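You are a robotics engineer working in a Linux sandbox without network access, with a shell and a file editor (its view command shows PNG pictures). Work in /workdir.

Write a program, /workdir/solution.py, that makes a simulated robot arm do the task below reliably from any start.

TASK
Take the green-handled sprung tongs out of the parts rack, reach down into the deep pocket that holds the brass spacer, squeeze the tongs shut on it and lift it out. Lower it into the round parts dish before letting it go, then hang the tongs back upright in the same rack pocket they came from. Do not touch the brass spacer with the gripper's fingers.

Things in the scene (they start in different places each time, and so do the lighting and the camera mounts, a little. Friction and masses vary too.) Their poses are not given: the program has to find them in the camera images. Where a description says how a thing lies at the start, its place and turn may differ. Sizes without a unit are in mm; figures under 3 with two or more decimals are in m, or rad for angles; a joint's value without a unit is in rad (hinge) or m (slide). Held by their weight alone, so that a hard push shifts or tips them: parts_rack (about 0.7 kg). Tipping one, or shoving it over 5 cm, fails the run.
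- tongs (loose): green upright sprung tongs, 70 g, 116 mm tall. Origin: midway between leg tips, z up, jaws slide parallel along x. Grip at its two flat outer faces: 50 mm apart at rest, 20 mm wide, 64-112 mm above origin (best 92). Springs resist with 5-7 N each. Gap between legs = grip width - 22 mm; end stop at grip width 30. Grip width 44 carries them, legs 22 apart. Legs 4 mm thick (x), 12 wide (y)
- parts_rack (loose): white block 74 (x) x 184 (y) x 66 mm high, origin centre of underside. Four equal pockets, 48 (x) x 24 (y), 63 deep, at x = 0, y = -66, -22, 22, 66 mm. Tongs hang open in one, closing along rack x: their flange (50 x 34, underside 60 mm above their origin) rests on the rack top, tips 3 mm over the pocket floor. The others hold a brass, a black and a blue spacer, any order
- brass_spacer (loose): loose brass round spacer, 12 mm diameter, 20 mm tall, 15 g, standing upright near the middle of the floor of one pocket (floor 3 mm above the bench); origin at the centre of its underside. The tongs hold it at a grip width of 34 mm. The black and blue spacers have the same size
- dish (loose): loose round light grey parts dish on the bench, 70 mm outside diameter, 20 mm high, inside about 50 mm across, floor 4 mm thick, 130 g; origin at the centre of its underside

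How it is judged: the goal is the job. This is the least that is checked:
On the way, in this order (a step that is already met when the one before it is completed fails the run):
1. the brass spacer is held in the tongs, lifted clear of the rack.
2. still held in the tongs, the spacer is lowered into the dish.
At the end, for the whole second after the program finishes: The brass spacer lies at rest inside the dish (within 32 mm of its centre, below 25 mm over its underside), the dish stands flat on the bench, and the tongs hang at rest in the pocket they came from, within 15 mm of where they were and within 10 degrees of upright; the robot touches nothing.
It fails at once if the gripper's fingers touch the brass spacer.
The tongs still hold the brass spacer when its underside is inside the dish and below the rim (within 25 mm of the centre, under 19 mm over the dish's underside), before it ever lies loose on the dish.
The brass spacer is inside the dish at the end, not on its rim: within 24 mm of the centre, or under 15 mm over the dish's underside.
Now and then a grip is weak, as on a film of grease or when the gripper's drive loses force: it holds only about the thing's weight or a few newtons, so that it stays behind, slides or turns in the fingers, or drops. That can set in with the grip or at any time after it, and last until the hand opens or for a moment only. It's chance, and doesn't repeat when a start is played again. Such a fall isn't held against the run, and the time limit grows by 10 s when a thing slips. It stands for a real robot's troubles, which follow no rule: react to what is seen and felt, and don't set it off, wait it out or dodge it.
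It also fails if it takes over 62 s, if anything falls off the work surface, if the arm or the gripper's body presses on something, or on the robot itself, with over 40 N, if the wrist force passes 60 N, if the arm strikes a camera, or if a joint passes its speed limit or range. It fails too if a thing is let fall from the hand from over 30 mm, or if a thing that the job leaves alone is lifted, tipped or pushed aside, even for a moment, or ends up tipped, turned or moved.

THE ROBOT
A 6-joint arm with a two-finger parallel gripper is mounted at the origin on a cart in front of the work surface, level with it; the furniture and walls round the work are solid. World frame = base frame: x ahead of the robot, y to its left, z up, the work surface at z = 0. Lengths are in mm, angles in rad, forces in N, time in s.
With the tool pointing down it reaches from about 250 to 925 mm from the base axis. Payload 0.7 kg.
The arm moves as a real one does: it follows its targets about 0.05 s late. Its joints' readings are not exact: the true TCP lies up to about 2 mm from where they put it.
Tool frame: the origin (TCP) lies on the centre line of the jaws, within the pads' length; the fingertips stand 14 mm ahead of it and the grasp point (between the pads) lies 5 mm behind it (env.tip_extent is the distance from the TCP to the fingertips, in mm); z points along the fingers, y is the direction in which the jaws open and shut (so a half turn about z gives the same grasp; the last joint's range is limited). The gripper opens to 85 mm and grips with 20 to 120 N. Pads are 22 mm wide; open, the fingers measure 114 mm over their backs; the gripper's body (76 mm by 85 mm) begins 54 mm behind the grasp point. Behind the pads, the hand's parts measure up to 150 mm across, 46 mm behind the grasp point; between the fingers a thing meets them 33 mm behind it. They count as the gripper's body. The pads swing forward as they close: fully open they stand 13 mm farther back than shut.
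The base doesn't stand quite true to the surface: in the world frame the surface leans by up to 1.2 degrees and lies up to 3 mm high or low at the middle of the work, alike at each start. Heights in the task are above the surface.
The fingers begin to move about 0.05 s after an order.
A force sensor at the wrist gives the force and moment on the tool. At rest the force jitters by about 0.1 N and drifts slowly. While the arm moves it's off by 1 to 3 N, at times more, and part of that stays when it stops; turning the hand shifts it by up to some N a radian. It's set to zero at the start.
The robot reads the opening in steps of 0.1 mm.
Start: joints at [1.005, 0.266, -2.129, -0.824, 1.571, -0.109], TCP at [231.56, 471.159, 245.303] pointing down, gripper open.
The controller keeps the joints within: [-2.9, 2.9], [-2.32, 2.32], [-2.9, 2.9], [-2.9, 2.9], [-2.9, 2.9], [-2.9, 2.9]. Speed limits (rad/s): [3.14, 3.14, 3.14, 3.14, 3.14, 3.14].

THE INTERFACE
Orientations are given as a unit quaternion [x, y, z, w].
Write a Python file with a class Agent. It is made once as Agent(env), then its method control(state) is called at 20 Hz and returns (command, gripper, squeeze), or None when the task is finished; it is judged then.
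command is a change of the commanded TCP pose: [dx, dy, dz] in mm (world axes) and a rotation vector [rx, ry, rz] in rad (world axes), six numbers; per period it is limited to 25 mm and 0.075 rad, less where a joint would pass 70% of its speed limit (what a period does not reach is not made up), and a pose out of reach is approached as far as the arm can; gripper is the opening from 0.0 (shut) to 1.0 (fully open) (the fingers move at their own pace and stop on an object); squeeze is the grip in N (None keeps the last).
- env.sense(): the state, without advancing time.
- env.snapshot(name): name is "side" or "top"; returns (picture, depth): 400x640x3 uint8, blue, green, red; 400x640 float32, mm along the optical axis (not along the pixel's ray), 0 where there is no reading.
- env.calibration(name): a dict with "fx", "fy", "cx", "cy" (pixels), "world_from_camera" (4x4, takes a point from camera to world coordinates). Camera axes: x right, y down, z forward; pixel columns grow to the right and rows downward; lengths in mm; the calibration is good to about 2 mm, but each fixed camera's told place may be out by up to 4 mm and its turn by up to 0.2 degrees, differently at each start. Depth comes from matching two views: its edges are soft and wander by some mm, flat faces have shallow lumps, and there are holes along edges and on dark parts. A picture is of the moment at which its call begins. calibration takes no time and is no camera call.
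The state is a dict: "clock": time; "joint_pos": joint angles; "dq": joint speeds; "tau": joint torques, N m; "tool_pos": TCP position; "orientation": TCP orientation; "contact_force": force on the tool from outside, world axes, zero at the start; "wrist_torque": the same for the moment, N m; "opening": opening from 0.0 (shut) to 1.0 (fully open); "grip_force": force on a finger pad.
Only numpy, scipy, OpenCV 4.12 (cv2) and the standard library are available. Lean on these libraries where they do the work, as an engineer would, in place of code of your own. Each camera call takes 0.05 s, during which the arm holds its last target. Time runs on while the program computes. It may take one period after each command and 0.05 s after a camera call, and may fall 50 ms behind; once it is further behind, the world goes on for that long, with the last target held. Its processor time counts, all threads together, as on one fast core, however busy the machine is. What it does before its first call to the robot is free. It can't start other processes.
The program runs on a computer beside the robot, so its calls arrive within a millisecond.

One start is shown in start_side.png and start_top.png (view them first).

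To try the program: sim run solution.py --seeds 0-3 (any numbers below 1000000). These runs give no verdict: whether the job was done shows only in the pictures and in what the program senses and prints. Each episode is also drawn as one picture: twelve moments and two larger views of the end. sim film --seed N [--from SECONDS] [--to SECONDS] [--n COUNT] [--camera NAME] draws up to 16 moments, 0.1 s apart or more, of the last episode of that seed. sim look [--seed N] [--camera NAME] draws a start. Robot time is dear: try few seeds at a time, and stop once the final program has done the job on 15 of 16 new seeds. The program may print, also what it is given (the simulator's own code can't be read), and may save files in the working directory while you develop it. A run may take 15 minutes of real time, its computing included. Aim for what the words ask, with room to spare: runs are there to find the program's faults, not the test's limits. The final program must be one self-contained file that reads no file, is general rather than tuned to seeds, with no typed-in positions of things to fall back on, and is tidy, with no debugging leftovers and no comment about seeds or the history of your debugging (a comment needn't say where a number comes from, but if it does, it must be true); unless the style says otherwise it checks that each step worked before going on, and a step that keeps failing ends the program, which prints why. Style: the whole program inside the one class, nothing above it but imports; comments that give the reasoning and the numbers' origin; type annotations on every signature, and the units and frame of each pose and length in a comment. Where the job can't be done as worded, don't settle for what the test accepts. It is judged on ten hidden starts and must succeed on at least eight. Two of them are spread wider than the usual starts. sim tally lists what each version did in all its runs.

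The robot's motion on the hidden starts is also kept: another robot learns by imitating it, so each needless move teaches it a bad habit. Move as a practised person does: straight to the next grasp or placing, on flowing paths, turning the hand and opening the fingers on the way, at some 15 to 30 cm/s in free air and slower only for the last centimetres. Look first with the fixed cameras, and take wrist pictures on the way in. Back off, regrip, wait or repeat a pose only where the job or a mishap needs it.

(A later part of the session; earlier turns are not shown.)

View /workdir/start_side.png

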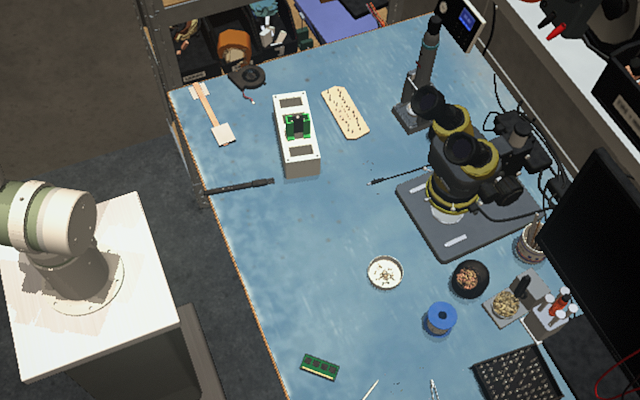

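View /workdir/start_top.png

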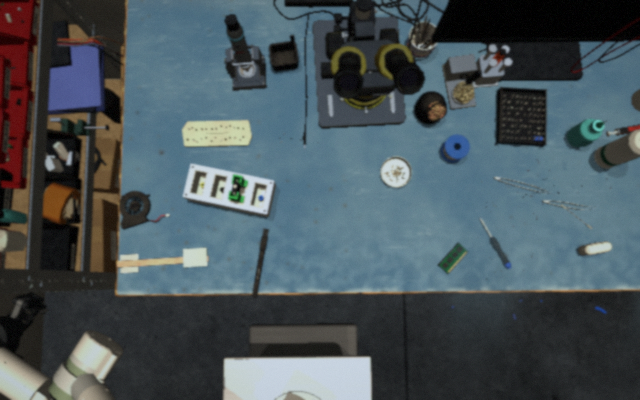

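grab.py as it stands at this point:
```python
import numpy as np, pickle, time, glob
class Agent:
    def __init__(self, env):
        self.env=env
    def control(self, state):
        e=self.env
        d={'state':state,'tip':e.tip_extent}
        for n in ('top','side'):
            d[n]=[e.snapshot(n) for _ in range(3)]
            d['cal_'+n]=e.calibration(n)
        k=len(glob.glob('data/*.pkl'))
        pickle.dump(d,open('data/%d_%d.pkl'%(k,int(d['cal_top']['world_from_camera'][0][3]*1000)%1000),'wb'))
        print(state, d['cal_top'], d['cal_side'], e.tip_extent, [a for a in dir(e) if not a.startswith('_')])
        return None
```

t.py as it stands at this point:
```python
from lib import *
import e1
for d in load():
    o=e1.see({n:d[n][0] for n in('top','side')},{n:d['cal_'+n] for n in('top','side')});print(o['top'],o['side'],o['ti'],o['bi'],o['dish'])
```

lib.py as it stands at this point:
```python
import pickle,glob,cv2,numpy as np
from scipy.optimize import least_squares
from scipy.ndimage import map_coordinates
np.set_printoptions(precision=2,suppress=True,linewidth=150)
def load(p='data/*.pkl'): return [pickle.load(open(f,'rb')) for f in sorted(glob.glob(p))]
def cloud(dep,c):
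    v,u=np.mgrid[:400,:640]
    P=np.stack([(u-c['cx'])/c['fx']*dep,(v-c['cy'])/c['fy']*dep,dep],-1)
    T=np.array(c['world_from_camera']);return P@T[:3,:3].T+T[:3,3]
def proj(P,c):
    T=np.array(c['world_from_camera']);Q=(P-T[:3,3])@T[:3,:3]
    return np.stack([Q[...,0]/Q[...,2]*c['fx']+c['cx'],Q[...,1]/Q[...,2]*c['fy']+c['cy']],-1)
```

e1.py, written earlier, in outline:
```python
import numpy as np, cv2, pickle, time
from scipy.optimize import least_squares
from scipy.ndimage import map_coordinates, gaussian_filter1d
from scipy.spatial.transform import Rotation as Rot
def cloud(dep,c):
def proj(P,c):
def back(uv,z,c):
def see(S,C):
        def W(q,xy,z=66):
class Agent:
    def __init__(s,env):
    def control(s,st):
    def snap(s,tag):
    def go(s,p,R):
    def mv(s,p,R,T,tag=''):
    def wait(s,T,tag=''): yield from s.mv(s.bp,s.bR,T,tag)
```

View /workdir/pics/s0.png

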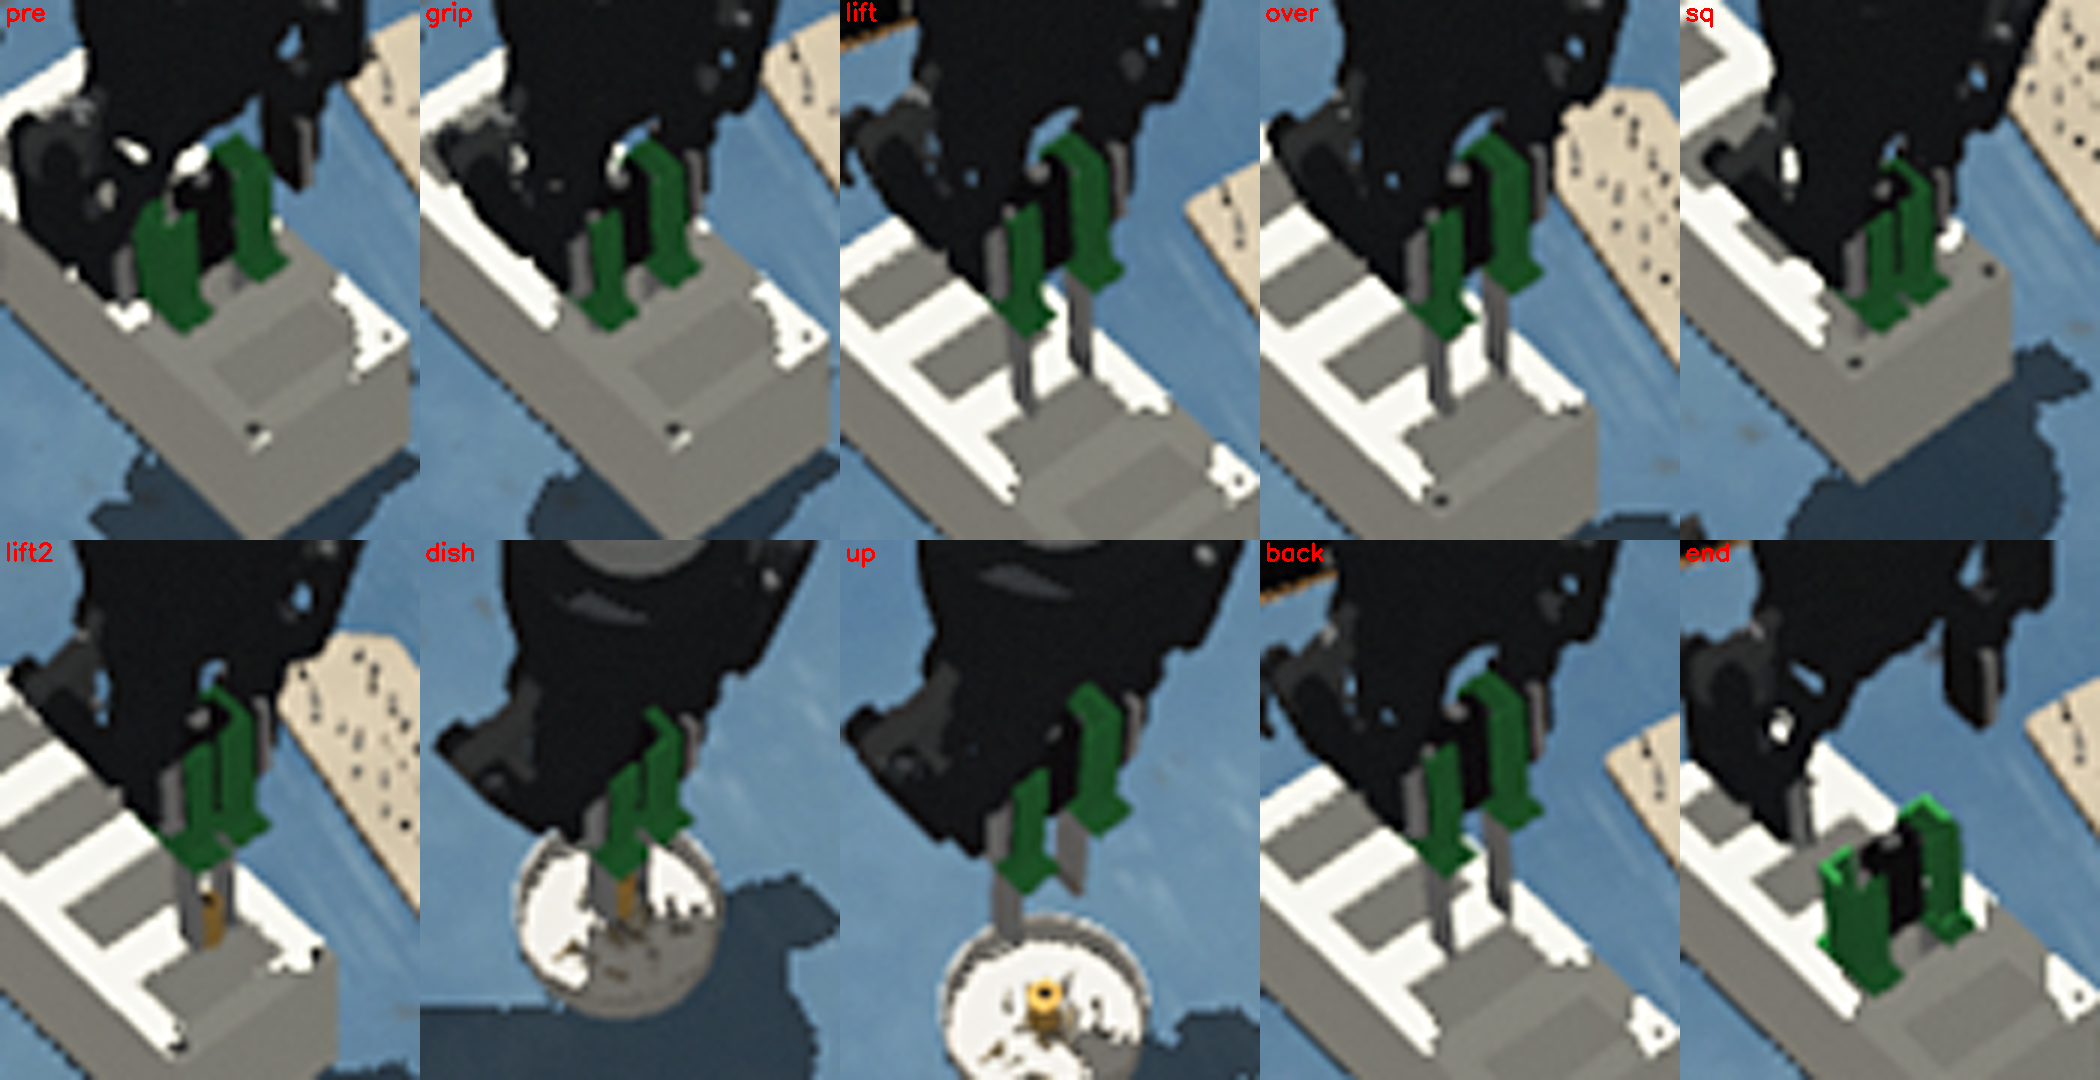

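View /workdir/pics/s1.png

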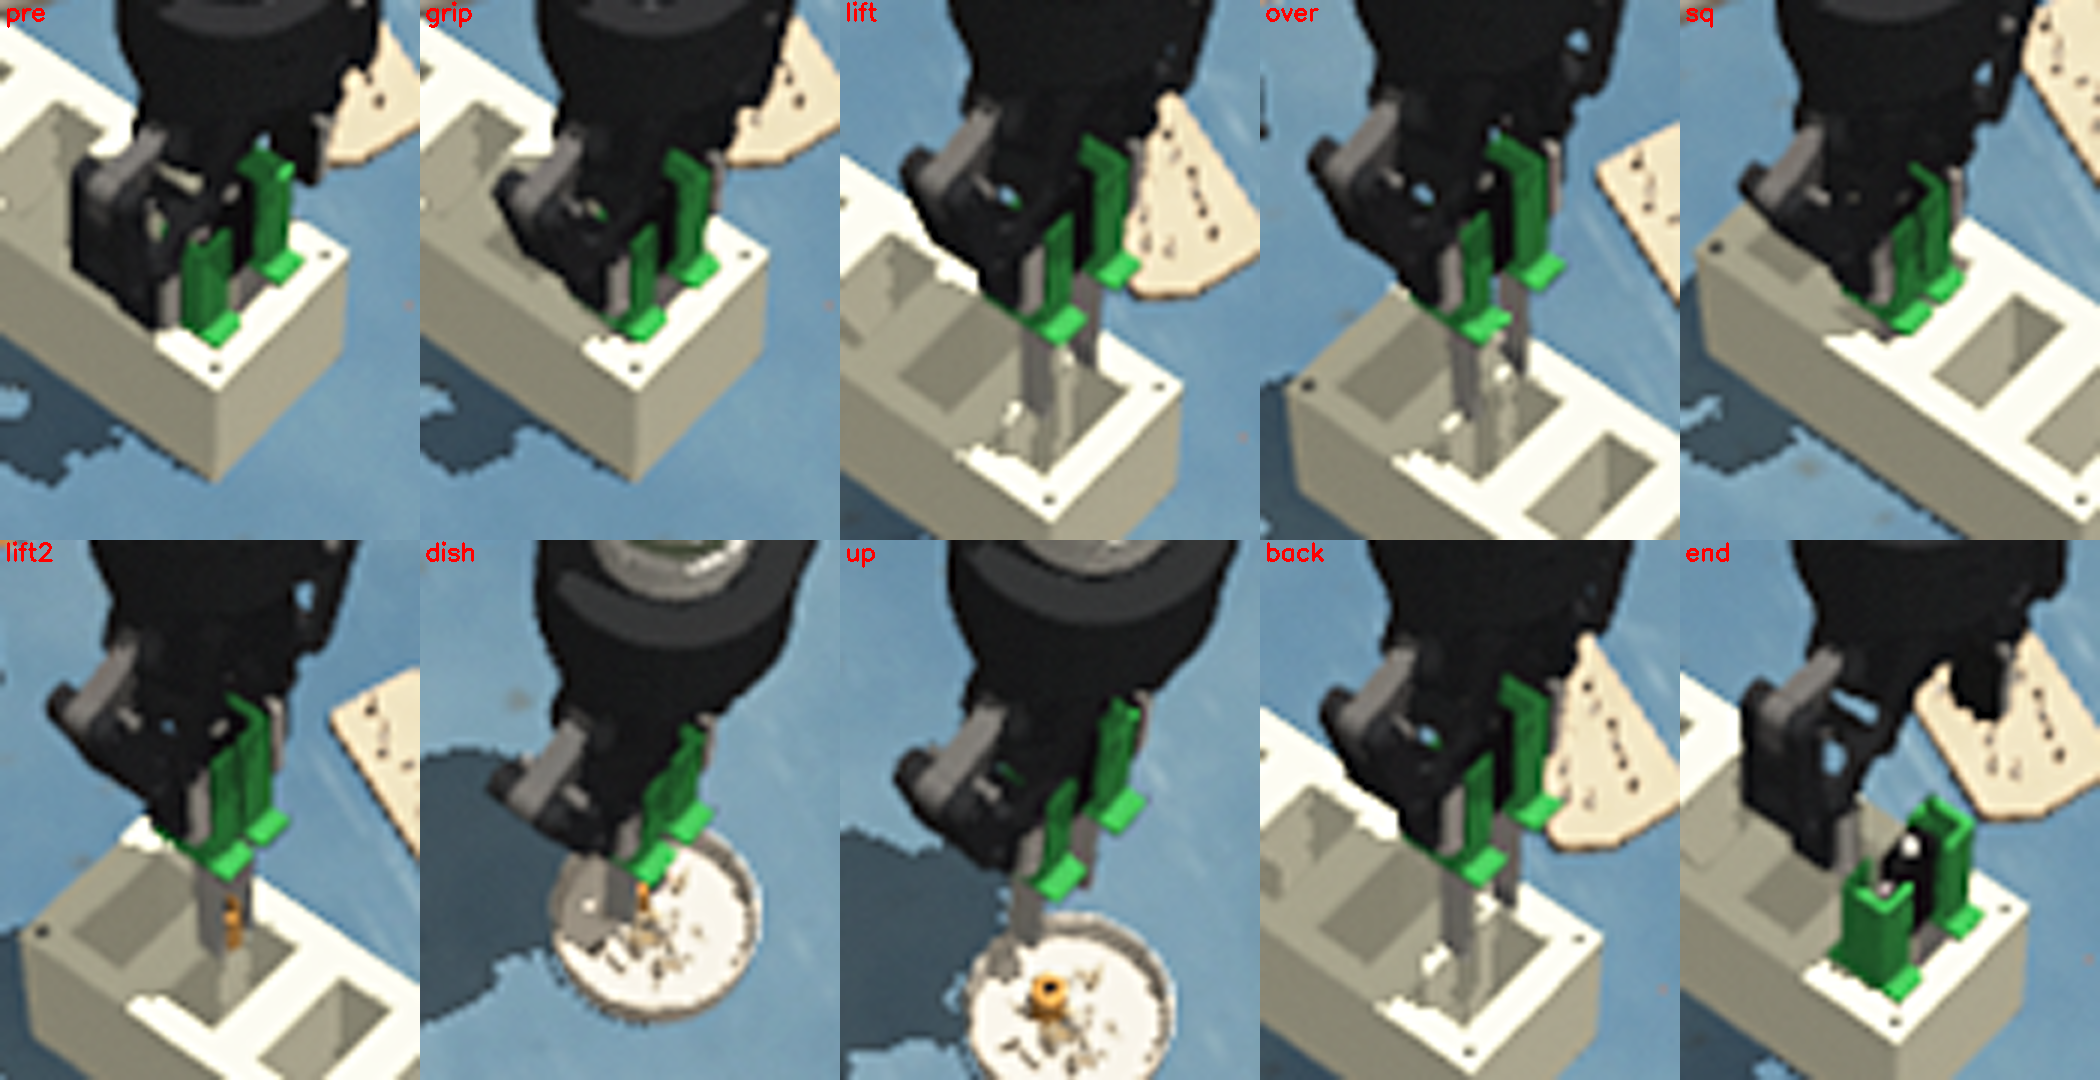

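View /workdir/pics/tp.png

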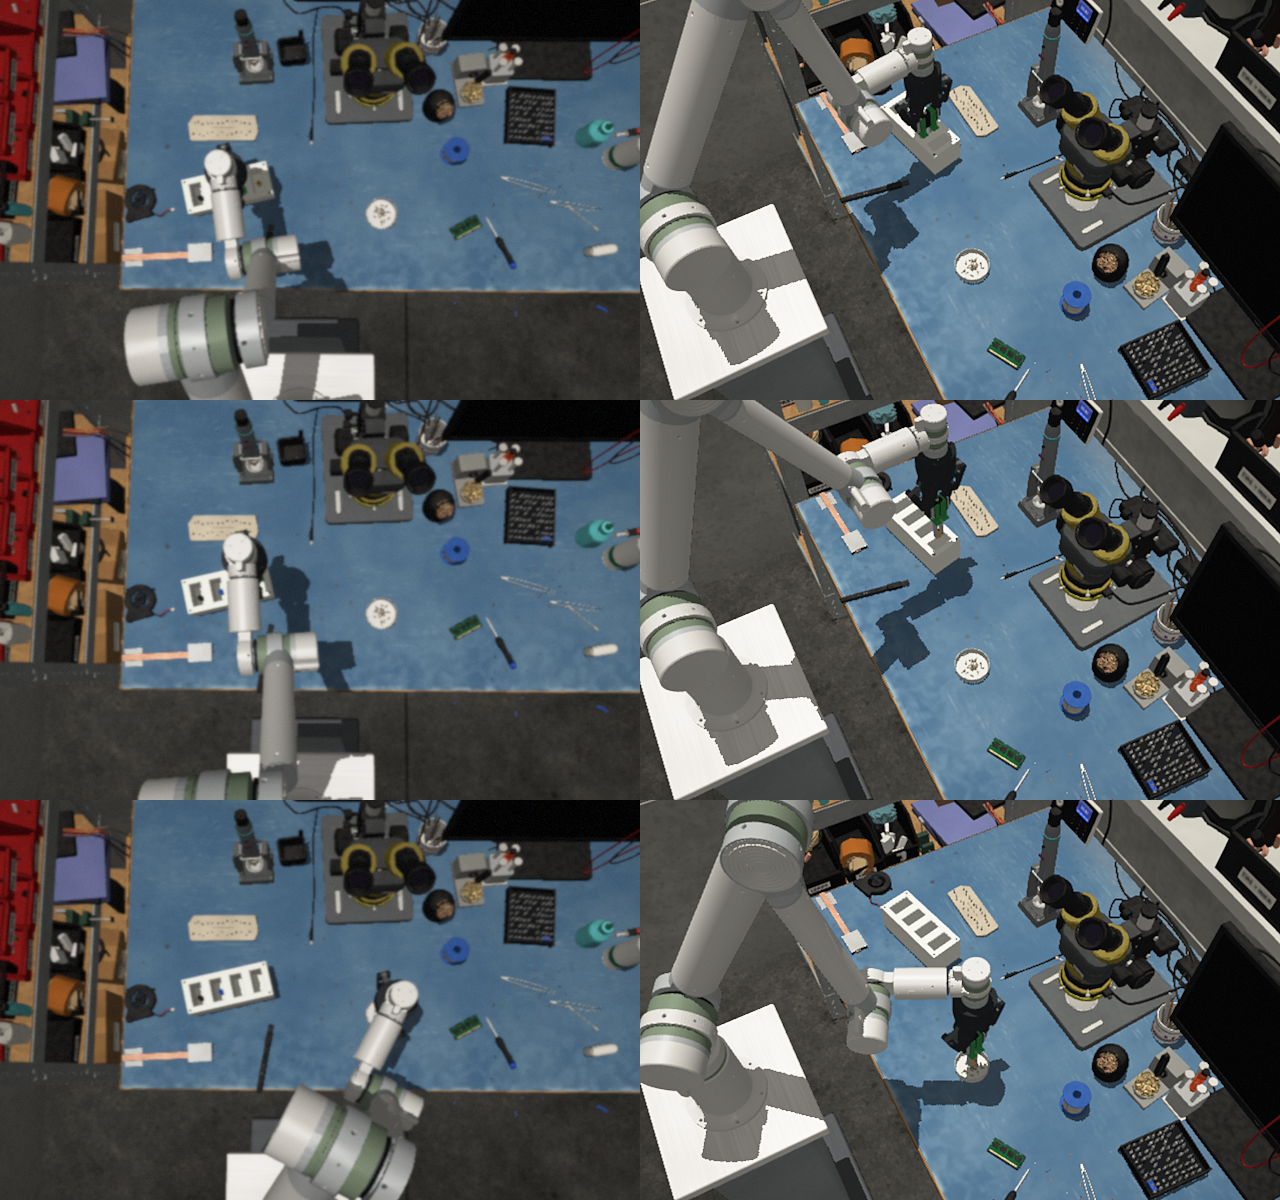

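```bash
cd /workdir; cat > grab.py <<'E'
import pickle
class Agent:
    def __init__(self, env):
        self.env=env
    def control(self, state):
        e=self.env;d={'state':state}
        for n in ('top','side'):
            d[n]=[e.snapshot(n)];d['cal_'+n]=e.calibration(n)
        k=int(d['cal_top']['world_from_camera'][0][3]*1000)%10000
        pickle.dump(d,open('data/g%04d.pkl'%k,'wb'));print(k)
E
sim run grab.py --seeds 6-29 | grep -A2 ^seed | grep -v -e peaks -e printed | tr '\n' ' ' | cut -c1-300; python3 t.py | grep -v '^\[ *[0-9]*\. ' ; cat > v3.py <<'E'
from lib import *
d=load('log/e1*.pkl')[0]
for i in (2,7):
  tag,st,S=d['snaps'][i];o=d['o'];B=o['B'];p=B[:3,:3].T@(st['tool_pos']-B[:3,3])
  P=cloud(S['side'][1],o['C']['side'])[S['side'][1]>0]-p
  for z in range(0,330,30):
    Q=P[(abs(P[:,2]-z-15)<15)&(np.hypot(P[:,0],P[:,1])<90)]
    if len(Q)>5: print(tag,z,len(Q),np.percentile(Q[:,0],[2,98]),np.percentile(Q[:,1],[2,98]))
E
python3 v3.py
```

```text
seed 6: ran (1.4 s) -- seed 7: ran (1.4 s) -- seed 8: ran (1.4 s) -- seed 9: ran (1.4 s) -- seed 10: ran (1.4 s) -- seed 11: ran (1.4 s) -- seed 12: ran (1.4 s) -- seed 13: ran (1.4 s) -- seed 14: ran (1.4 s) -- seed 15: ran (1.4 s) -- seed 16: ran (1.4 s) -- seed 17: ran (1.4 s) -- seed 18: ran (1.
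[508.13 158.48   0.23] [501.19 157.96   0.23] 1 0 [ 456.91 -174.76   12.  ]
[493.48  92.1    0.09] [492.1   95.5    0.09] 1 2 [ 485.24 -126.89   12.  ]
[533.17 110.61  -0.09] [534.06 108.8   -0.09] 1 2 [ 503.47 -214.34   12.  ]
[520.65 100.3    0.43] [524.13  91.28   0.42] 0 2 [ 478.42 -200.63   12.  ]
[502.36  63.57  -0.4 ] [501.46  64.27  -0.4 ] 3 1 [ 595.42 -275.49   12.  ]
[541.4   41.24  -0.02] [542.97  37.64  -0.01] 0 2 [ 469.42 -128.54   12.  ]
[492.25  82.64   0.32] [495.4   85.17   0.32] 2 1 [490.13 -98.83  12.  ]
[491.25 172.73   0.36] [492.17 165.67   0.36] 2 1 [ 456.03 -137.08   12.  ]
[471.13 -23.1   -0.14] [473.77 -24.52  -0.14] 2 3 [ 526.84 -175.33   12.  ]
[501.21 -27.11  -0.21] [501.13 -34.77  -0.21] 1 2 [ 547.05 -181.2    12.  ]
[513.72 131.93   0.25] [515.53 130.83   0.26] 3 1 [ 560.15 -299.78   12.  ]
[505.12  20.22  -0.15] [502.51  21.27  -0.16] 2 0 [ 574.89 -235.22   12.  ]
[520.66  -0.62  -0.08] [520.67  -7.94  -0.08] 3 2 [ 450.85 -179.94   12.  ]
[455.27   9.26  -0.32] [462.57  11.87  -0.31] 2 0 [ 416.25 -256.32   12.  ]
[502.66 118.46   0.01] [500.66 114.25   0.01] 1 0 [ 412.56 -102.66   12.  ]
[503.68 177.11  -0.26] [506.35 176.86  -0.26] 2 0 [ 384.7  -240.78   12.  ]
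[470.43 -25.42  -0.67] [468.32 -22.16  -0.66] 1 2 [ 490.87 -167.42   12.  ]
[519.25 125.66  -0.32] [509.07 116.28  -0.32] 2 3 [ 485.77 -275.21   12.  ]
[524.45  27.52   0.11] [526.55  14.15   0.11] 3 0 [430.4  -79.28  12.  ]
[535.27  33.75  -0.15] [530.08  32.53  -0.15] 0 1 [ 500.44 -286.64   12.  ]
[541.73 134.62  -0.06] [538.79 134.39  -0.05] 0 3 [ 577.23 -135.57   12.  ]
[479.92  66.23  -0.17] [479.24  60.59  -0.16] 0 2 [ 524.29 -119.29   12.  ]
[444.05 -30.6   -0.42] [445.58 -36.36  -0.42] 2 0 [ 558.67 -182.21   12.  ]
[509.43 135.57  -0.38] [504.29 133.06  -0.38] 2 0 [ 405.86 -147.8    12.  ]
[532.13  88.5   -0.07] [530.31  81.78  -0.07] 3 2 [ 437.69 -135.04   12.  ]
[576.25  10.6   -0.42] [580.9   17.19  -0.43] 0 2 [ 489.15 -283.47   12.  ]
[494.34  84.46  -0.35] [490.45  83.85  -0.35] 2 1 [ 564.05 -176.32   12.  ]
[454.32 -35.99  -0.35] [444.96 -35.72  -0.34] 0 1 [ 450.39 -230.15   12.  ]
[519.63  -0.02  -0.28] [515.31   0.87  -0.27] 2 3 [ 468.38 -190.06   12.  ]
[471.87 -44.23  -0.37] [469.77 -44.34  -0.36] 1 0 [ 487.02 -206.     12.  ]
grip 0 317 [-46.87  57.14] [-13.2   63.81]
grip 30 209 [-58.71  64.47] [-10.28  47.58]
grip 60 278 [-60.47  58.58] [-13.33  29.29]
grip 90 175 [-35.34  43.99] [-26.43  15.88]
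grip 120 231 [-34.88  35.08] [-33.62  18.55]
grip 150 413 [-44.43  27.5 ] [-29.38   3.53]
grip 180 400 [-84.51  22.95] [-28.56  26.69]
grip 210 765 [-84.87  12.94] [-28.79  19.86]
grip 240 9 [-6.18  1.73] [-15.17   3.61]
dish 0 183 [-44.76  53.9 ] [-13.28  30.47]
dish 30 238 [-51.76  66.03] [-17.75  27.6 ]
dish 60 171 [-53.44  56.05] [-20.82  17.11]
dish 90 140 [-32.61  24.92] [-29.83  44.1 ]
dish 120 454 [-35.46  30.7 ] [-33.77  17.76]
dish 150 467 [-35.14  21.28] [-27.81  12.18]
dish 180 562 [-82.12  11.82] [-20.48  50.09]
dish 210 1105 [-80.66  10.26] [-20.15  41.95]
dish 240 14 [-11.78   3.38] [-13.71   4.45]
```

```bash
cd /workdir; cat > g1.py <<'E'
from lib import *
import e1,itertools,io,contextlib
from scipy.optimize import minimize
D=load();V=[]
for d in D:
    with contextlib.redirect_stdout(io.StringIO()): o=e1.see({n:d[n][0] for n in('top','side')},{n:d['cal_'+n] for n in('top','side')})
    V.append((d,o))
U=np.array(list(itertools.product((0,1),repeat=3)),float)
def boxes(g,w=50):
    th,top,fx,fz=g
    L=[]
    for s in(-1,1):
        L+=[((s*w/2,-10,60),(s*(w/2-th),10,top)),((s*w/2,-17,60),(s*(w/2-fx),17,fz))]
    return [np.array(a)+U*(np.array(b)-a) for a,b in L]
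def W(q,P,ti,off=(0,0)):
    P=P+[off[0],off[1]+(-66,-22,22,66)[ti],6];C,S=np.cos(q[2]),np.sin(q[2])
    return np.c_[q[0]+C*P[:,0]-S*P[:,1],q[1]+S*P[:,0]+C*P[:,1],P[:,2]]
T=[]
for d,o in V[:10]:
    n='side';c=o['C'][n];u,v=proj(W(o[n],np.array([[0,0,85.]]),o['ti']),c)[0].astype(int)
    im=cv2.resize(d[n][0][0][v-22:v+22,u-20:u+20],None,fx=10,fy=10,interpolation=cv2.INTER_CUBIC)
    im=(255*(im/255)**.6).astype(np.uint8)
    for b in boxes((12,112,14,64)):
        p=(proj(W(o[n],b,o['ti']),c)-[u-20,v-22]+.5)*10-.5
        cv2.polylines(im,[cv2.convexHull(p.astype(np.int32))],True,(0,0,255),1)
    T.append(im)
cv2.imwrite('pics/g.png',np.vstack([np.hstack(T[:5]),np.hstack(T[5:])]))
E
python3 g1.py
```

View /workdir/pics/g.png

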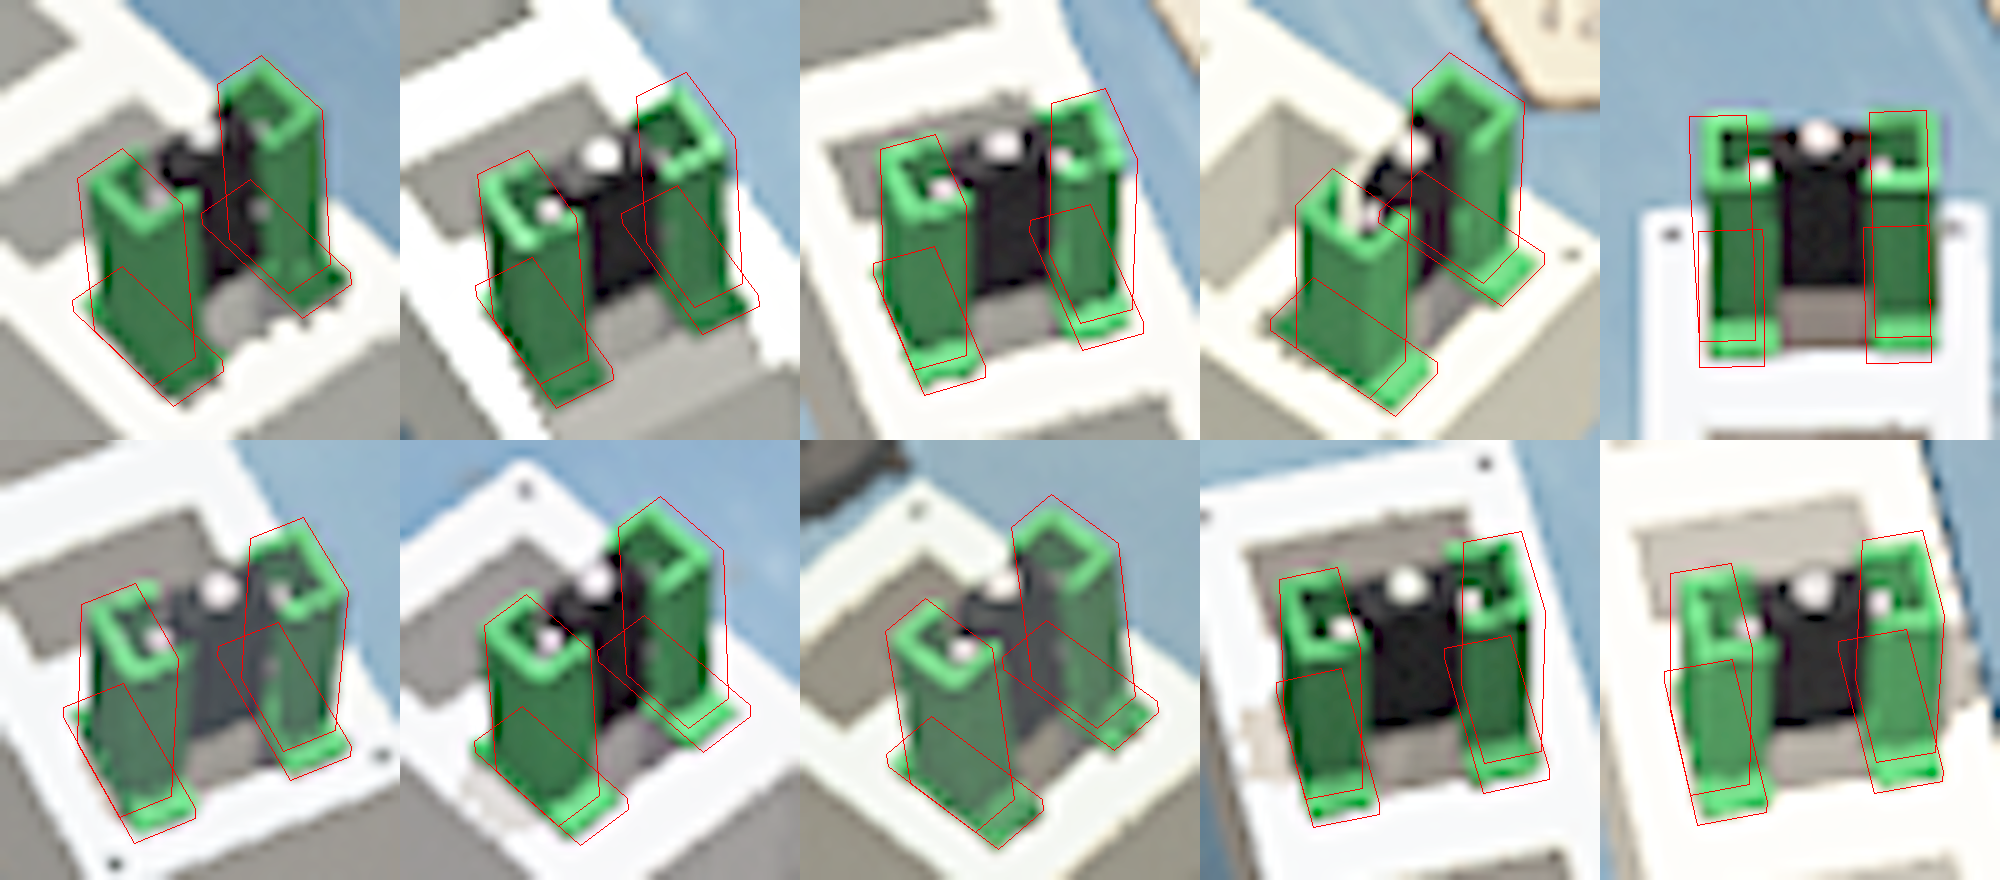

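```bash
cd /workdir; cat > solution.py <<'E'
import itertools
from typing import Any, Callable, Generator, Iterator, NamedTuple, Optional

import cv2
import numpy as np
from scipy.ndimage import map_coordinates
from scipy.optimize import least_squares
from scipy.spatial.transform import Rotation


class Agent:
    """Moves the brass spacer from the rack to the dish with the tongs."""

    Command = tuple[np.ndarray, float, float]
    Steps = Generator[Command, None, Any]

    class Mishap(Exception):
        """A step went wrong in a way that looking again and retrying may mend."""

    class Failure(Exception):
        """The job cannot go on."""

    class View(NamedTuple):
        image: np.ndarray
        depth: np.ndarray
        matrix: np.ndarray
        pose: np.ndarray

    class Stop(NamedTuple):
        pose: np.ndarray
        speed: float
        blend: float = 0.0

    RACK_HALF = (37.0, 92.0)
    RACK_TOP = 66.0
    POCKET_Y = (-66.0, -22.0, 22.0, 66.0)
    POCKET_HALF = (24.0, 12.0)
    POCKET_FLOOR = 3.0
    HANG_Z = 6.0
    GRIP_Z = 92.0
    REST_WIDTH = 50.0
    CARRY_WIDTH = 44.0
    SHUT_WIDTH = 24.0
    OPEN_WIDTH = 74.0
    SQUEEZE = 20.0
    PERIOD = 0.05
    FAST, NEAR, SLOW, TOUCH = 260.0, 130.0, 50.0, 14.0
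    ACCEL = 700.0
    MM_PER_RAD = 250.0

    def __init__(self, env: Any) -> None:
        self.env = env
        self.state: dict[str, Any] = {}
        self.bench = np.eye(4)
        self.camera_shift = {"top": np.zeros(3), "side": np.zeros(3)}
        self.white = {"top": np.ones(3), "side": np.ones(3)}
        self.width = 85.0
        self.hold: Optional[np.ndarray] = None
        self.steps = self._job()

    def control(self, state: dict[str, Any]) -> Optional[Command]:
        self.state = state
        try:
            return next(self.steps, None)
        except (self.Failure, self.Mishap) as why:
            print(f"Giving up: {why}")
            return None

    # ---- geometry

    @staticmethod
    def _pose(position: Any = (0, 0, 0), turn: Any = (0, 0, 0)) -> np.ndarray:
        pose = np.eye(4)
        pose[:3, :3] = Rotation.from_rotvec(turn).as_matrix()
        pose[:3, 3] = position
        return pose

    @staticmethod
    def _apply(pose: np.ndarray, points: Any) -> np.ndarray:
        return np.asarray(points) @ pose[:3, :3].T + pose[:3, 3]

    @staticmethod
    def _box(low: Any, high: Any) -> np.ndarray:
        return np.array(list(itertools.product(*zip(low, high))), float)

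    def _project(self, view: View, points: np.ndarray) -> np.ndarray:
        rays = self._apply(np.linalg.inv(view.pose), points) @ view.matrix.T
        return rays[..., :2] / rays[..., 2:]

    def _unproject(self, view: View, pixels: np.ndarray, z: float) -> np.ndarray:
        pixels = np.asarray(pixels, float)
        rays = np.concatenate([pixels, np.ones_like(pixels[..., :1])], -1)
        rays = rays @ (view.pose[:3, :3] @ np.linalg.inv(view.matrix)).T
        return view.pose[:3, 3] + rays * (z - view.pose[2, 3]) / rays[..., 2:]

    def _cloud(self, view: View, stride: int) -> np.ndarray:
        depth = view.depth[::stride, ::stride]
        rows, columns = np.indices(depth.shape) * stride
        rays = np.dstack([columns, rows, np.ones_like(rows)]) @ np.linalg.inv(view.matrix).T
        return self._apply(view.pose, rays * np.where(depth > 0, depth, np.nan)[..., None])

    # ---- seeing

    def _placed(self, name: str, image: np.ndarray, depth: np.ndarray) -> View:
        told = self.env.calibration(name)
        matrix = np.array([[told["fx"], 0, told["cx"]], [0, told["fy"], told["cy"]], [0, 0, 1]])
        pose = np.linalg.inv(self.bench) @ np.asarray(told["world_from_camera"])
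        pose[:3, 3] += self.camera_shift[name]
        return self.View(image / self.white[name].astype(np.float32), depth, matrix, pose)

    def _look(self, name: str) -> View:
        return self._placed(name, *self.env.snapshot(name))

    def _survey(self) -> None:
        shots = {name: self.env.snapshot(name) for name in ("top", "side")}

        def views() -> dict[str, Agent.View]:
            return {name: self._placed(name, *shot) for name, shot in shots.items()}

        self.bench = self._fit_bench(list(views().values()))
        seen = views()
        top_rack, top_white = self._fit_rack(seen["top"], self._guess_rack(seen["top"]))
        side_rack, side_white = self._fit_rack(seen["side"], top_rack)
        self.white = {"top": top_white, "side": side_white}
        self.rack = top_rack.copy()
        self.rack[:3, 3] = (top_rack[:3, 3] + side_rack[:3, 3]) / 2
        self.camera_shift = {"top": (self.rack - top_rack)[:3, 3], "side": (self.rack - side_rack)[:3, 3]}
        self.first = views()
        self.tongs = self._find_hanging_tongs(self.first["side"])
        if self.tongs is None:
            raise self.Failure("no tongs are seen in the rack")
        self.home = self._pocket_of(self.tongs[:3, 3])
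        self.spacer = self._find_spacer_in_rack(self.first["top"])
        if self.spacer is None:
            raise self.Failure("no brass spacer is seen in the rack")
        self.dish = self._find_dish(self.first)

    def _fit_bench(self, views: list[View]) -> np.ndarray:
        slopes, middles = [], []
        for view in views:
            points = self._cloud(view, 4).reshape(-1, 3)
            reach = np.hypot(points[:, 0], points[:, 1])
            points = points[(abs(points[:, 2]) < 25) & (points[:, 0] > 250) & (reach < 750)]
            terms = np.c_[points[:, :2], np.ones(len(points))]
            flat = np.ones(len(points), bool)
            for band in (12, 8, 6, 6):
                plane = np.linalg.lstsq(terms[flat], points[flat, 2], rcond=None)[0]
                flat = abs(terms @ plane - points[:, 2]) < band
            slopes.append(plane[:2])
            middles.append(points[flat].mean(0))
        slope, middle = np.mean(slopes, 0), np.mean(middles, 0)
        bench = self._pose(turn=(slope[1], -slope[0], 0))
        middle[2] = np.clip(middle[2] / 2, -3, 3)
        bench[:3, 3] = middle - bench[:3, :3] @ (middle * (1, 1, 0))
        return bench

    @staticmethod
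    def _green(image: np.ndarray) -> np.ndarray:
        lead = image[..., 1] - np.maximum(image[..., 0], image[..., 2])
        return np.clip((lead / (image[..., 1] + 0.04) - 0.05) / 0.15, 0, 1)

    @staticmethod
    def _brass(image: np.ndarray) -> np.ndarray:
        return (np.minimum(image[..., 2], 1.3 * image[..., 1]) - image[..., 0]) / (image.sum(-1) + 0.1)

    def _guess_rack(self, top: View) -> np.ndarray:
        cloud = self._cloud(top, 2)
        raised = (abs(cloud[..., 2] - self.RACK_TOP) < 28) & (cloud[..., 0] > 250)
        lightness = top.image[::2, ::2].min(-1)
        pale = raised & (lightness > 0.7 * np.percentile(lightness[raised], 97))
        count, labels = cv2.connectedComponents(cv2.dilate(pale.astype(np.uint8), np.ones((5, 5), np.uint8)))
        best, guess = 50.0, None
        for label in range(1, count):
            pixels = 2 * np.argwhere((labels == label) & pale)[:, ::-1]
            outline = self._unproject(top, pixels, self.RACK_TOP)[:, :2].astype(np.float32)
            centre, size, angle = cv2.minAreaRect(outline)
            misfit = abs(np.sort(size) - 2 * np.array(self.RACK_HALF)).sum()
            if misfit < best:
                yaw = (angle + (0 if size[0] < size[1] else 90) + 90) % 180 - 90
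                best, guess = misfit, self._pose((*centre, 0), (0, 0, np.radians(yaw)))
        if guess is None:
            raise self.Failure("the rack is not seen")
        return guess

    def _fit_rack(self, view: View, rack: np.ndarray) -> tuple[np.ndarray, np.ndarray]:
        half_x, half_y = self.RACK_HALF
        edge = np.array([(s * half_x, y, self.RACK_TOP, s, 0, 0) for s in (-1, 1) for y in range(-86, 87, 4)]
                        + [(x, s * half_y, self.RACK_TOP, 0, s, 0) for s in (-1, 1) for x in range(-30, 31, 3)])
        points, outward = edge[:, :3], edge[:, 3:]
        terms = np.c_[outward[:, :2], np.cross(points, outward)[:, 2], abs(outward[:, :2])]
        lightness = view.image.min(-1)
        for span in (16, 10, 4, 4):
            along = np.arange(-span, span + 0.1, 0.5)
            pixels = self._project(view, self._apply(rack, points[:, None] + along[:, None] * outward[:, None]))
            profiles = map_coordinates(lightness, [pixels[..., 1], pixels[..., 0]], order=1)
            fall = np.maximum(-np.gradient(profiles, axis=1), 0) ** 3 + 1e-9
            found = fall @ along / fall.sum(1)
            fit = least_squares(lambda change: terms @ change - found, np.zeros(5), lambda change: terms.copy(),
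                                loss="soft_l1", f_scale=0.5, ftol=1e-4)
            rack = rack @ self._pose((*fit.x[:2], 0), (0, 0, fit.x[2]))
        if np.mean(abs(fit.fun) < 1.5) < 0.5 or abs(fit.x[3:]).max() > 2.5:
            raise self.Failure("the rack's outline does not fit the picture")
        columns, rows = self._project(view, self._apply(rack, points - 5 * outward)).round().astype(int).T
        return rack, np.percentile(view.image[rows, columns], 70, axis=0)

    def _pocket(self, index: int, z: float) -> np.ndarray:
        return self.rack @ self._pose((0, self.POCKET_Y[index], z))

    def _pocket_of(self, point: np.ndarray) -> Optional[int]:
        x, y, z = self._apply(np.linalg.inv(self.rack), point)
        for index, middle in enumerate(self.POCKET_Y):
            if abs(x) < self.POCKET_HALF[0] and abs(y - middle) < self.POCKET_HALF[1] and z < self.RACK_TOP - 5:
                return index
        return None

    def _match_tongs(self, view: View, pose: np.ndarray, width: float, axes: np.ndarray,
                     reach: int) -> tuple[float, np.ndarray]:
        zoom = 3
        boxes = [self._box((s * width / 2, -half, 60), (s * (width / 2 - 14), half, top))
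                 for s in (-1, 1) for half, top in ((10, 112), (17, 64))]
        corners = self._project(view, self._apply(pose, boxes))
        low = np.floor(corners.min((0, 1))) - 1
        size = (np.ceil(corners.max((0, 1))) + 2 - low).astype(int)
        outline = np.zeros(size[::-1] * zoom, np.uint8)
        for box in corners:
            hull = cv2.convexHull(np.round(((box - low + 0.5) * zoom - 0.5) * 16).astype(np.int32))
            cv2.fillConvexPoly(outline, hull, 1, shift=4)
        patch = cv2.getRectSubPix(view.image, tuple(size + 2 * reach), tuple(low + (size - 1) / 2))
        green = self._green(patch)
        against = np.clip((patch.max(-1) - 0.15) / 0.3, 0.15, 1)
        evidence = cv2.resize(green - (1 - green) * against, None, fx=zoom, fy=zoom)
        scores = cv2.matchTemplate(evidence, outline.astype(np.float32), cv2.TM_CCORR) / outline.sum()
        _, score, _, peak = cv2.minMaxLoc(cv2.GaussianBlur(scores, (0, 0), 1.0))
        middle = self._apply(pose, (0, 0, 75))
        per_mm = self._project(view, middle + axes) - self._project(view, middle)
        shift = np.linalg.solve(per_mm.T, np.array(peak) / zoom - reach) @ axes
        return score, self._pose(shift) @ pose

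    def _find_hanging_tongs(self, side: View) -> Optional[np.ndarray]:
        score, pose = max((self._match_tongs(side, self._pocket(index, self.HANG_Z), self.REST_WIDTH,
                                             np.eye(3)[:2], 5) for index in range(4)), key=lambda m: m[0])
        return pose if score > 0.3 else None

    def _ortho(self, view: View, frame: np.ndarray, half: tuple[float, float],
               step: float) -> tuple[np.ndarray, np.ndarray]:
        x, y = np.meshgrid(*(np.arange(-h, h + step / 2, step) for h in half))
        points = self._apply(frame, np.dstack([x, y, np.zeros_like(x)]))
        return cv2.remap(view.image, self._project(view, points).astype(np.float32), None, cv2.INTER_LINEAR), points

    def _find_spacer_in_rack(self, top: View) -> Optional[np.ndarray]:
        best, spacer = 0.06, None
        for index in range(4):
            patch, points = self._ortho(top, self._pocket(index, self.POCKET_FLOOR + 18), (12, 10), 0.5)
            brass = self._brass(patch)
            strength = np.percentile(brass, 95)
            if strength > best:
                weight = np.maximum(brass - 0.5 * strength, 0)
                best, spacer = strength, self._pocket(index, self.POCKET_FLOOR)
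                spacer[:2, 3] = np.tensordot(weight, points[..., :2], 2) / weight.sum()
        return spacer

    def _find_dish(self, views: dict[str, View]) -> np.ndarray:
        def search(view: Agent.View, centre: np.ndarray, half: tuple[float, float], step: float) -> np.ndarray:
            patch, points = self._ortho(view, self._pose((*centre[:2], 10)), half, step)
            saturation = 1 - patch.min(-1) / (patch.max(-1) + 1e-3)
            grey = np.clip(2 - saturation / 0.17, 0, 1) * np.clip(patch.min(-1) / 0.15 - 1, 0, 1)
            margin = round(44 / step)
            radius = np.hypot(*np.mgrid[-margin:margin + 1, -margin:margin + 1]) * step
            inside, around = radius < 35, (radius >= 35) & (radius < 44)
            scores = cv2.filter2D(grey, -1, inside / inside.sum() - around / around.sum())
            scores, points = scores[margin:-margin, margin:-margin], points[margin:-margin, margin:-margin]
            if scores.max() < 0.5:
                raise self.Failure("the dish is not seen")
            return points.reshape(-1, 3)[scores.argmax()]

        rough = search(views["top"], np.array([525.0, 0.0]), (300, 600), 3.0)
        return np.mean([search(view, rough, (60, 60), 1.0) for view in views.values()], 0) * (1, 1, 0)

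    def _job(self) -> Steps:
        yield
E
cat > t.py <<'E'
from lib import *
import time
from solution import Agent
class Env:
    def __init__(s,d): s.d=d
    def snapshot(s,n): return s.d[n][0]
    def calibration(s,n): return s.d['cal_'+n]
def mk(d):
    a=Agent(Env(d));a._survey();return a
if __name__=='__main__':
  cv2.setNumThreads(1);T=[]
  for d in load():
    t=time.process_time();a=mk(d);t=time.process_time()-t;I=np.linalg.inv(a.rack);p=a._pocket_of(a.spacer[:3,3])
    sc,ts=a._match_tongs(a.first['side'],a.tongs,50,np.eye(3)[:2],5);sc2,tt=a._match_tongs(a.first['top'],a.tongs,50,np.eye(3)[:2],5)
    o=np.array([0,a.POCKET_Y[a.home]])
    br=[np.percentile(a._brass(a._ortho(a.first['top'],a._pocket(i,21),(12,10),.5)[0]),95) for i in range(4)]
    print('%.2f'%t,a.rack[:2,3],a.home,p,(I@a.tongs)[:2,3]-o,(I@tt)[:2,3]-o,'%.2f %.2f'%(sc,sc2),'sp',(I@a.spacer)[:2,3]-[0,a.POCKET_Y[p]],np.sort(br)[-2:],a.dish[:2],'%.1f'%(a._apply(a.bench,(500,0,0))[2]))
    r=[]
    for n in('top','side'):
        im,_=a._ortho(a.first[n],a._pose(a.dish+[0,0,20]),(45,45),.75);im=np.clip(im*230,0,255).astype(np.uint8);cv2.circle(im,(60,60),47,(0,0,255));r.append(im)
    im,_=a._ortho(a.first['top'],a.spacer@a._pose((0,0,20)),(18,18),.3);im=np.clip(im*230,0,255).astype(np.uint8);cv2.circle(im,(60,60),20,(0,0,255));r.append(im)
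    T.append(np.hstack(r))
  cv2.imwrite('pics/t.png',np.vstack([np.hstack(T[i:i+5]) for i in range(0,30,5)]))
E
OMP_NUM_THREADS=1 python3 t.py
```

View /workdir/pics/t.png

```text
0.11 [505.11 159.11] 1 0 [1.11 0.23] [0.42 0.38] 0.65 0.58 sp [-0.48  0.88] [0.02 0.22] [ 456.5 -173.5] -2.0
0.10 [492.53  93.35] 1 2 [-1.46 -1.13] [-1.38 -0.42] 0.68 0.59 sp [-0.85 -1.19] [0.03 0.19] [ 488. -121.] 1.2
0.09 [533.57 109.67] 1 2 [-1.05  1.31] [-1.   0.6] 0.68 0.63 sp [-1.7  -0.52] [0.02 0.18] [ 505.5 -215. ] 0.1
0.10 [523.04  96.95] 0 2 [-0.66 -0.54] [-0.36  0.1 ] 0.59 0.64 sp [-0.82 -0.42] [0.01 0.21] [ 482. -207.] -3.1
0.09 [502.36  64.69] 3 1 [2.18 1.75] [1.5  1.47] 0.79 0.60 sp [-2.7  -2.76] [0.06 0.18] [368.5 224.5] -2.0
0.10 [542.96  40.47] 0 2 [1.61 0.16] [ 0.89 -0.54] 0.62 0.63 sp [ 0.49 -0.8 ] [0.05 0.18] [ 473.5 -128. ] -3.2
0.10 [493.55  83.32] 2 1 [-1.04  0.99] [-1.73  1.2 ] 0.64 0.55 sp [-2.31  0.85] [0.02 0.15] [494.5 -96. ] 1.6
0.11 [491.81 169.45] 2 1 [-0.65 -0.65] [-0.65 -0.65] 0.62 0.56 sp [-1.27 -1.24] [0.09 0.23] [370.  219.5] -0.6
0.09 [472.67 -23.58] 2 3 [-1.14  1.11] [-1.04  0.4 ] 0.69 0.60 sp [-0.57  1.09] [0.04 0.17] [ 532. -176.] -0.7
0.10 [501.66 -30.31] 1 2 [ 1.3  -0.27] [ 1.3  -0.27] 0.72 0.67 sp [ 0.04 -2.03] [0.03 0.22] [ 549.5 -185. ] -2.3
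0.11 [515.25 132.67] 3 1 [-1.2 -1.5] [-1.7  -0.64] 0.69 0.69 sp [-0.12  0.48] [0.01 0.18] [ 562. -311.] -3.2
0.10 [503.76  20.76] 2 0 [-0.21 -0.83] [-0.09 -1.53] 0.69 0.61 sp [0.48 0.12] [0.03 0.23] [ 576.  -234.5] 0.0
0.10 [520.61  -4.48] 3 2 [1.92 1.2 ] [1.92 1.2 ] 0.69 0.60 sp [-2.64 -0.2 ] [0.03 0.16] [ 453. -185.] 0.4
0.10 [458.63  10.04] 2 0 [-0.61  0.9 ] [-0.38  0.24] 0.74 0.67 sp [-2.29  0.92] [0.01 0.18] [ 428.5 -250. ] 1.7
0.09 [502.2  117.35] 1 0 [0. 0.] [0. 0.] 0.68 0.47 sp [-0.74 -1.34] [0.03 0.16] [ 414.  -101.5] -2.5
0.09 [505.37 177.9 ] 2 0 [1.57 0.68] [ 1.07 -0.2 ] 0.72 0.60 sp [-1.71 -1.47] [0.03 0.19] [ 386.5 -240.5] -2.0
0.09 [469.33 -23.93] 1 2 [ 1.47 -0.4 ] [ 1.47 -0.4 ] 0.51 0.52 sp [ 0.61 -1.14] [0.03 0.19] [ 492.5 -166.5] 0.5
0.09 [514.86 122.32] 2 3 [-0.62  0.97] [-0.62  0.97] 0.78 0.48 sp [-1.74  2.73] [0.01 0.16] [ 483.5 -279. ] -3.4
0.09 [525.93  21.5 ] 3 0 [-1.83  1.11] [-1.13  1.04] 0.64 0.61 sp [-0.96  0.39] [0.03 0.18] [434. -84.] -2.0
0.09 [533.    33.62] 0 1 [-1.05  1.19] [-1.76  1.09] 0.70 0.53 sp [-3.1  1.3] [0.02 0.17] [ 501. -287.] -1.4
0.09 [540.66 135.14] 0 3 [ 2.33 -0.04] [1.57 0.64] 0.72 0.66 sp [0.84 2.48] [0.02 0.22] [ 581.  -134.5] -1.6
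0.09 [479.59  63.41] 0 2 [-0.43  0.96] [-0.33  0.25] 0.71 0.51 sp [ 0.66 -1.29] [0.01 0.17] [ 527.5 -121.5] 0.0
0.09 [445.29 -32.69] 2 0 [-0.  0.] [ 0.29 -0.65] 0.73 0.61 sp [ 1.13 -0.03] [0.01 0.17] [ 563. -184.] -2.7
0.08 [507.55 135.76] 2 0 [-2.18  1.03] [-1.6  -0.29] 0.77 0.65 sp [-1.58 -1.2 ] [0.02 0.15] [ 406.  -147.5] -3.4
0.09 [533.79 122.59] 2 1 [-0.04  1.96] [-0.01  1.26] 0.65 0.49 sp [ 0.8  -0.59] [0.01 0.22] [ 439.5 -136.5] -0.1
Traceback (most recent call last):
  File "/workdir/t.py", line 13, in <module>
    t=time.process_time();a=mk(d);t=time.process_time()-t;I=np.linalg.inv(a.rack);p=a._pocket_of(a.spacer[:3,3])
                            ~~^^^
  File "/workdir/t.py", line 9, in mk
    a=Agent(Env(d));a._survey();return a
                    ~~~~~~~~~^^
  File "/workdir/solution.py", line 122, in _survey
    top_rack, top_white = self._fit_rack(seen["top"], self._guess_rack(seen["top"]))
                                                      ~~~~~~~~~~~~~~~~^^^^^^^^^^^^^
  File "/workdir/solution.py", line 182, in _guess_rack
    raise self.Failure("the rack is not seen")
solution.Agent.Failure: the rack is not seen
```

```text
The path /workdir/pics/t.png does not exist. Please provide a valid path.
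```

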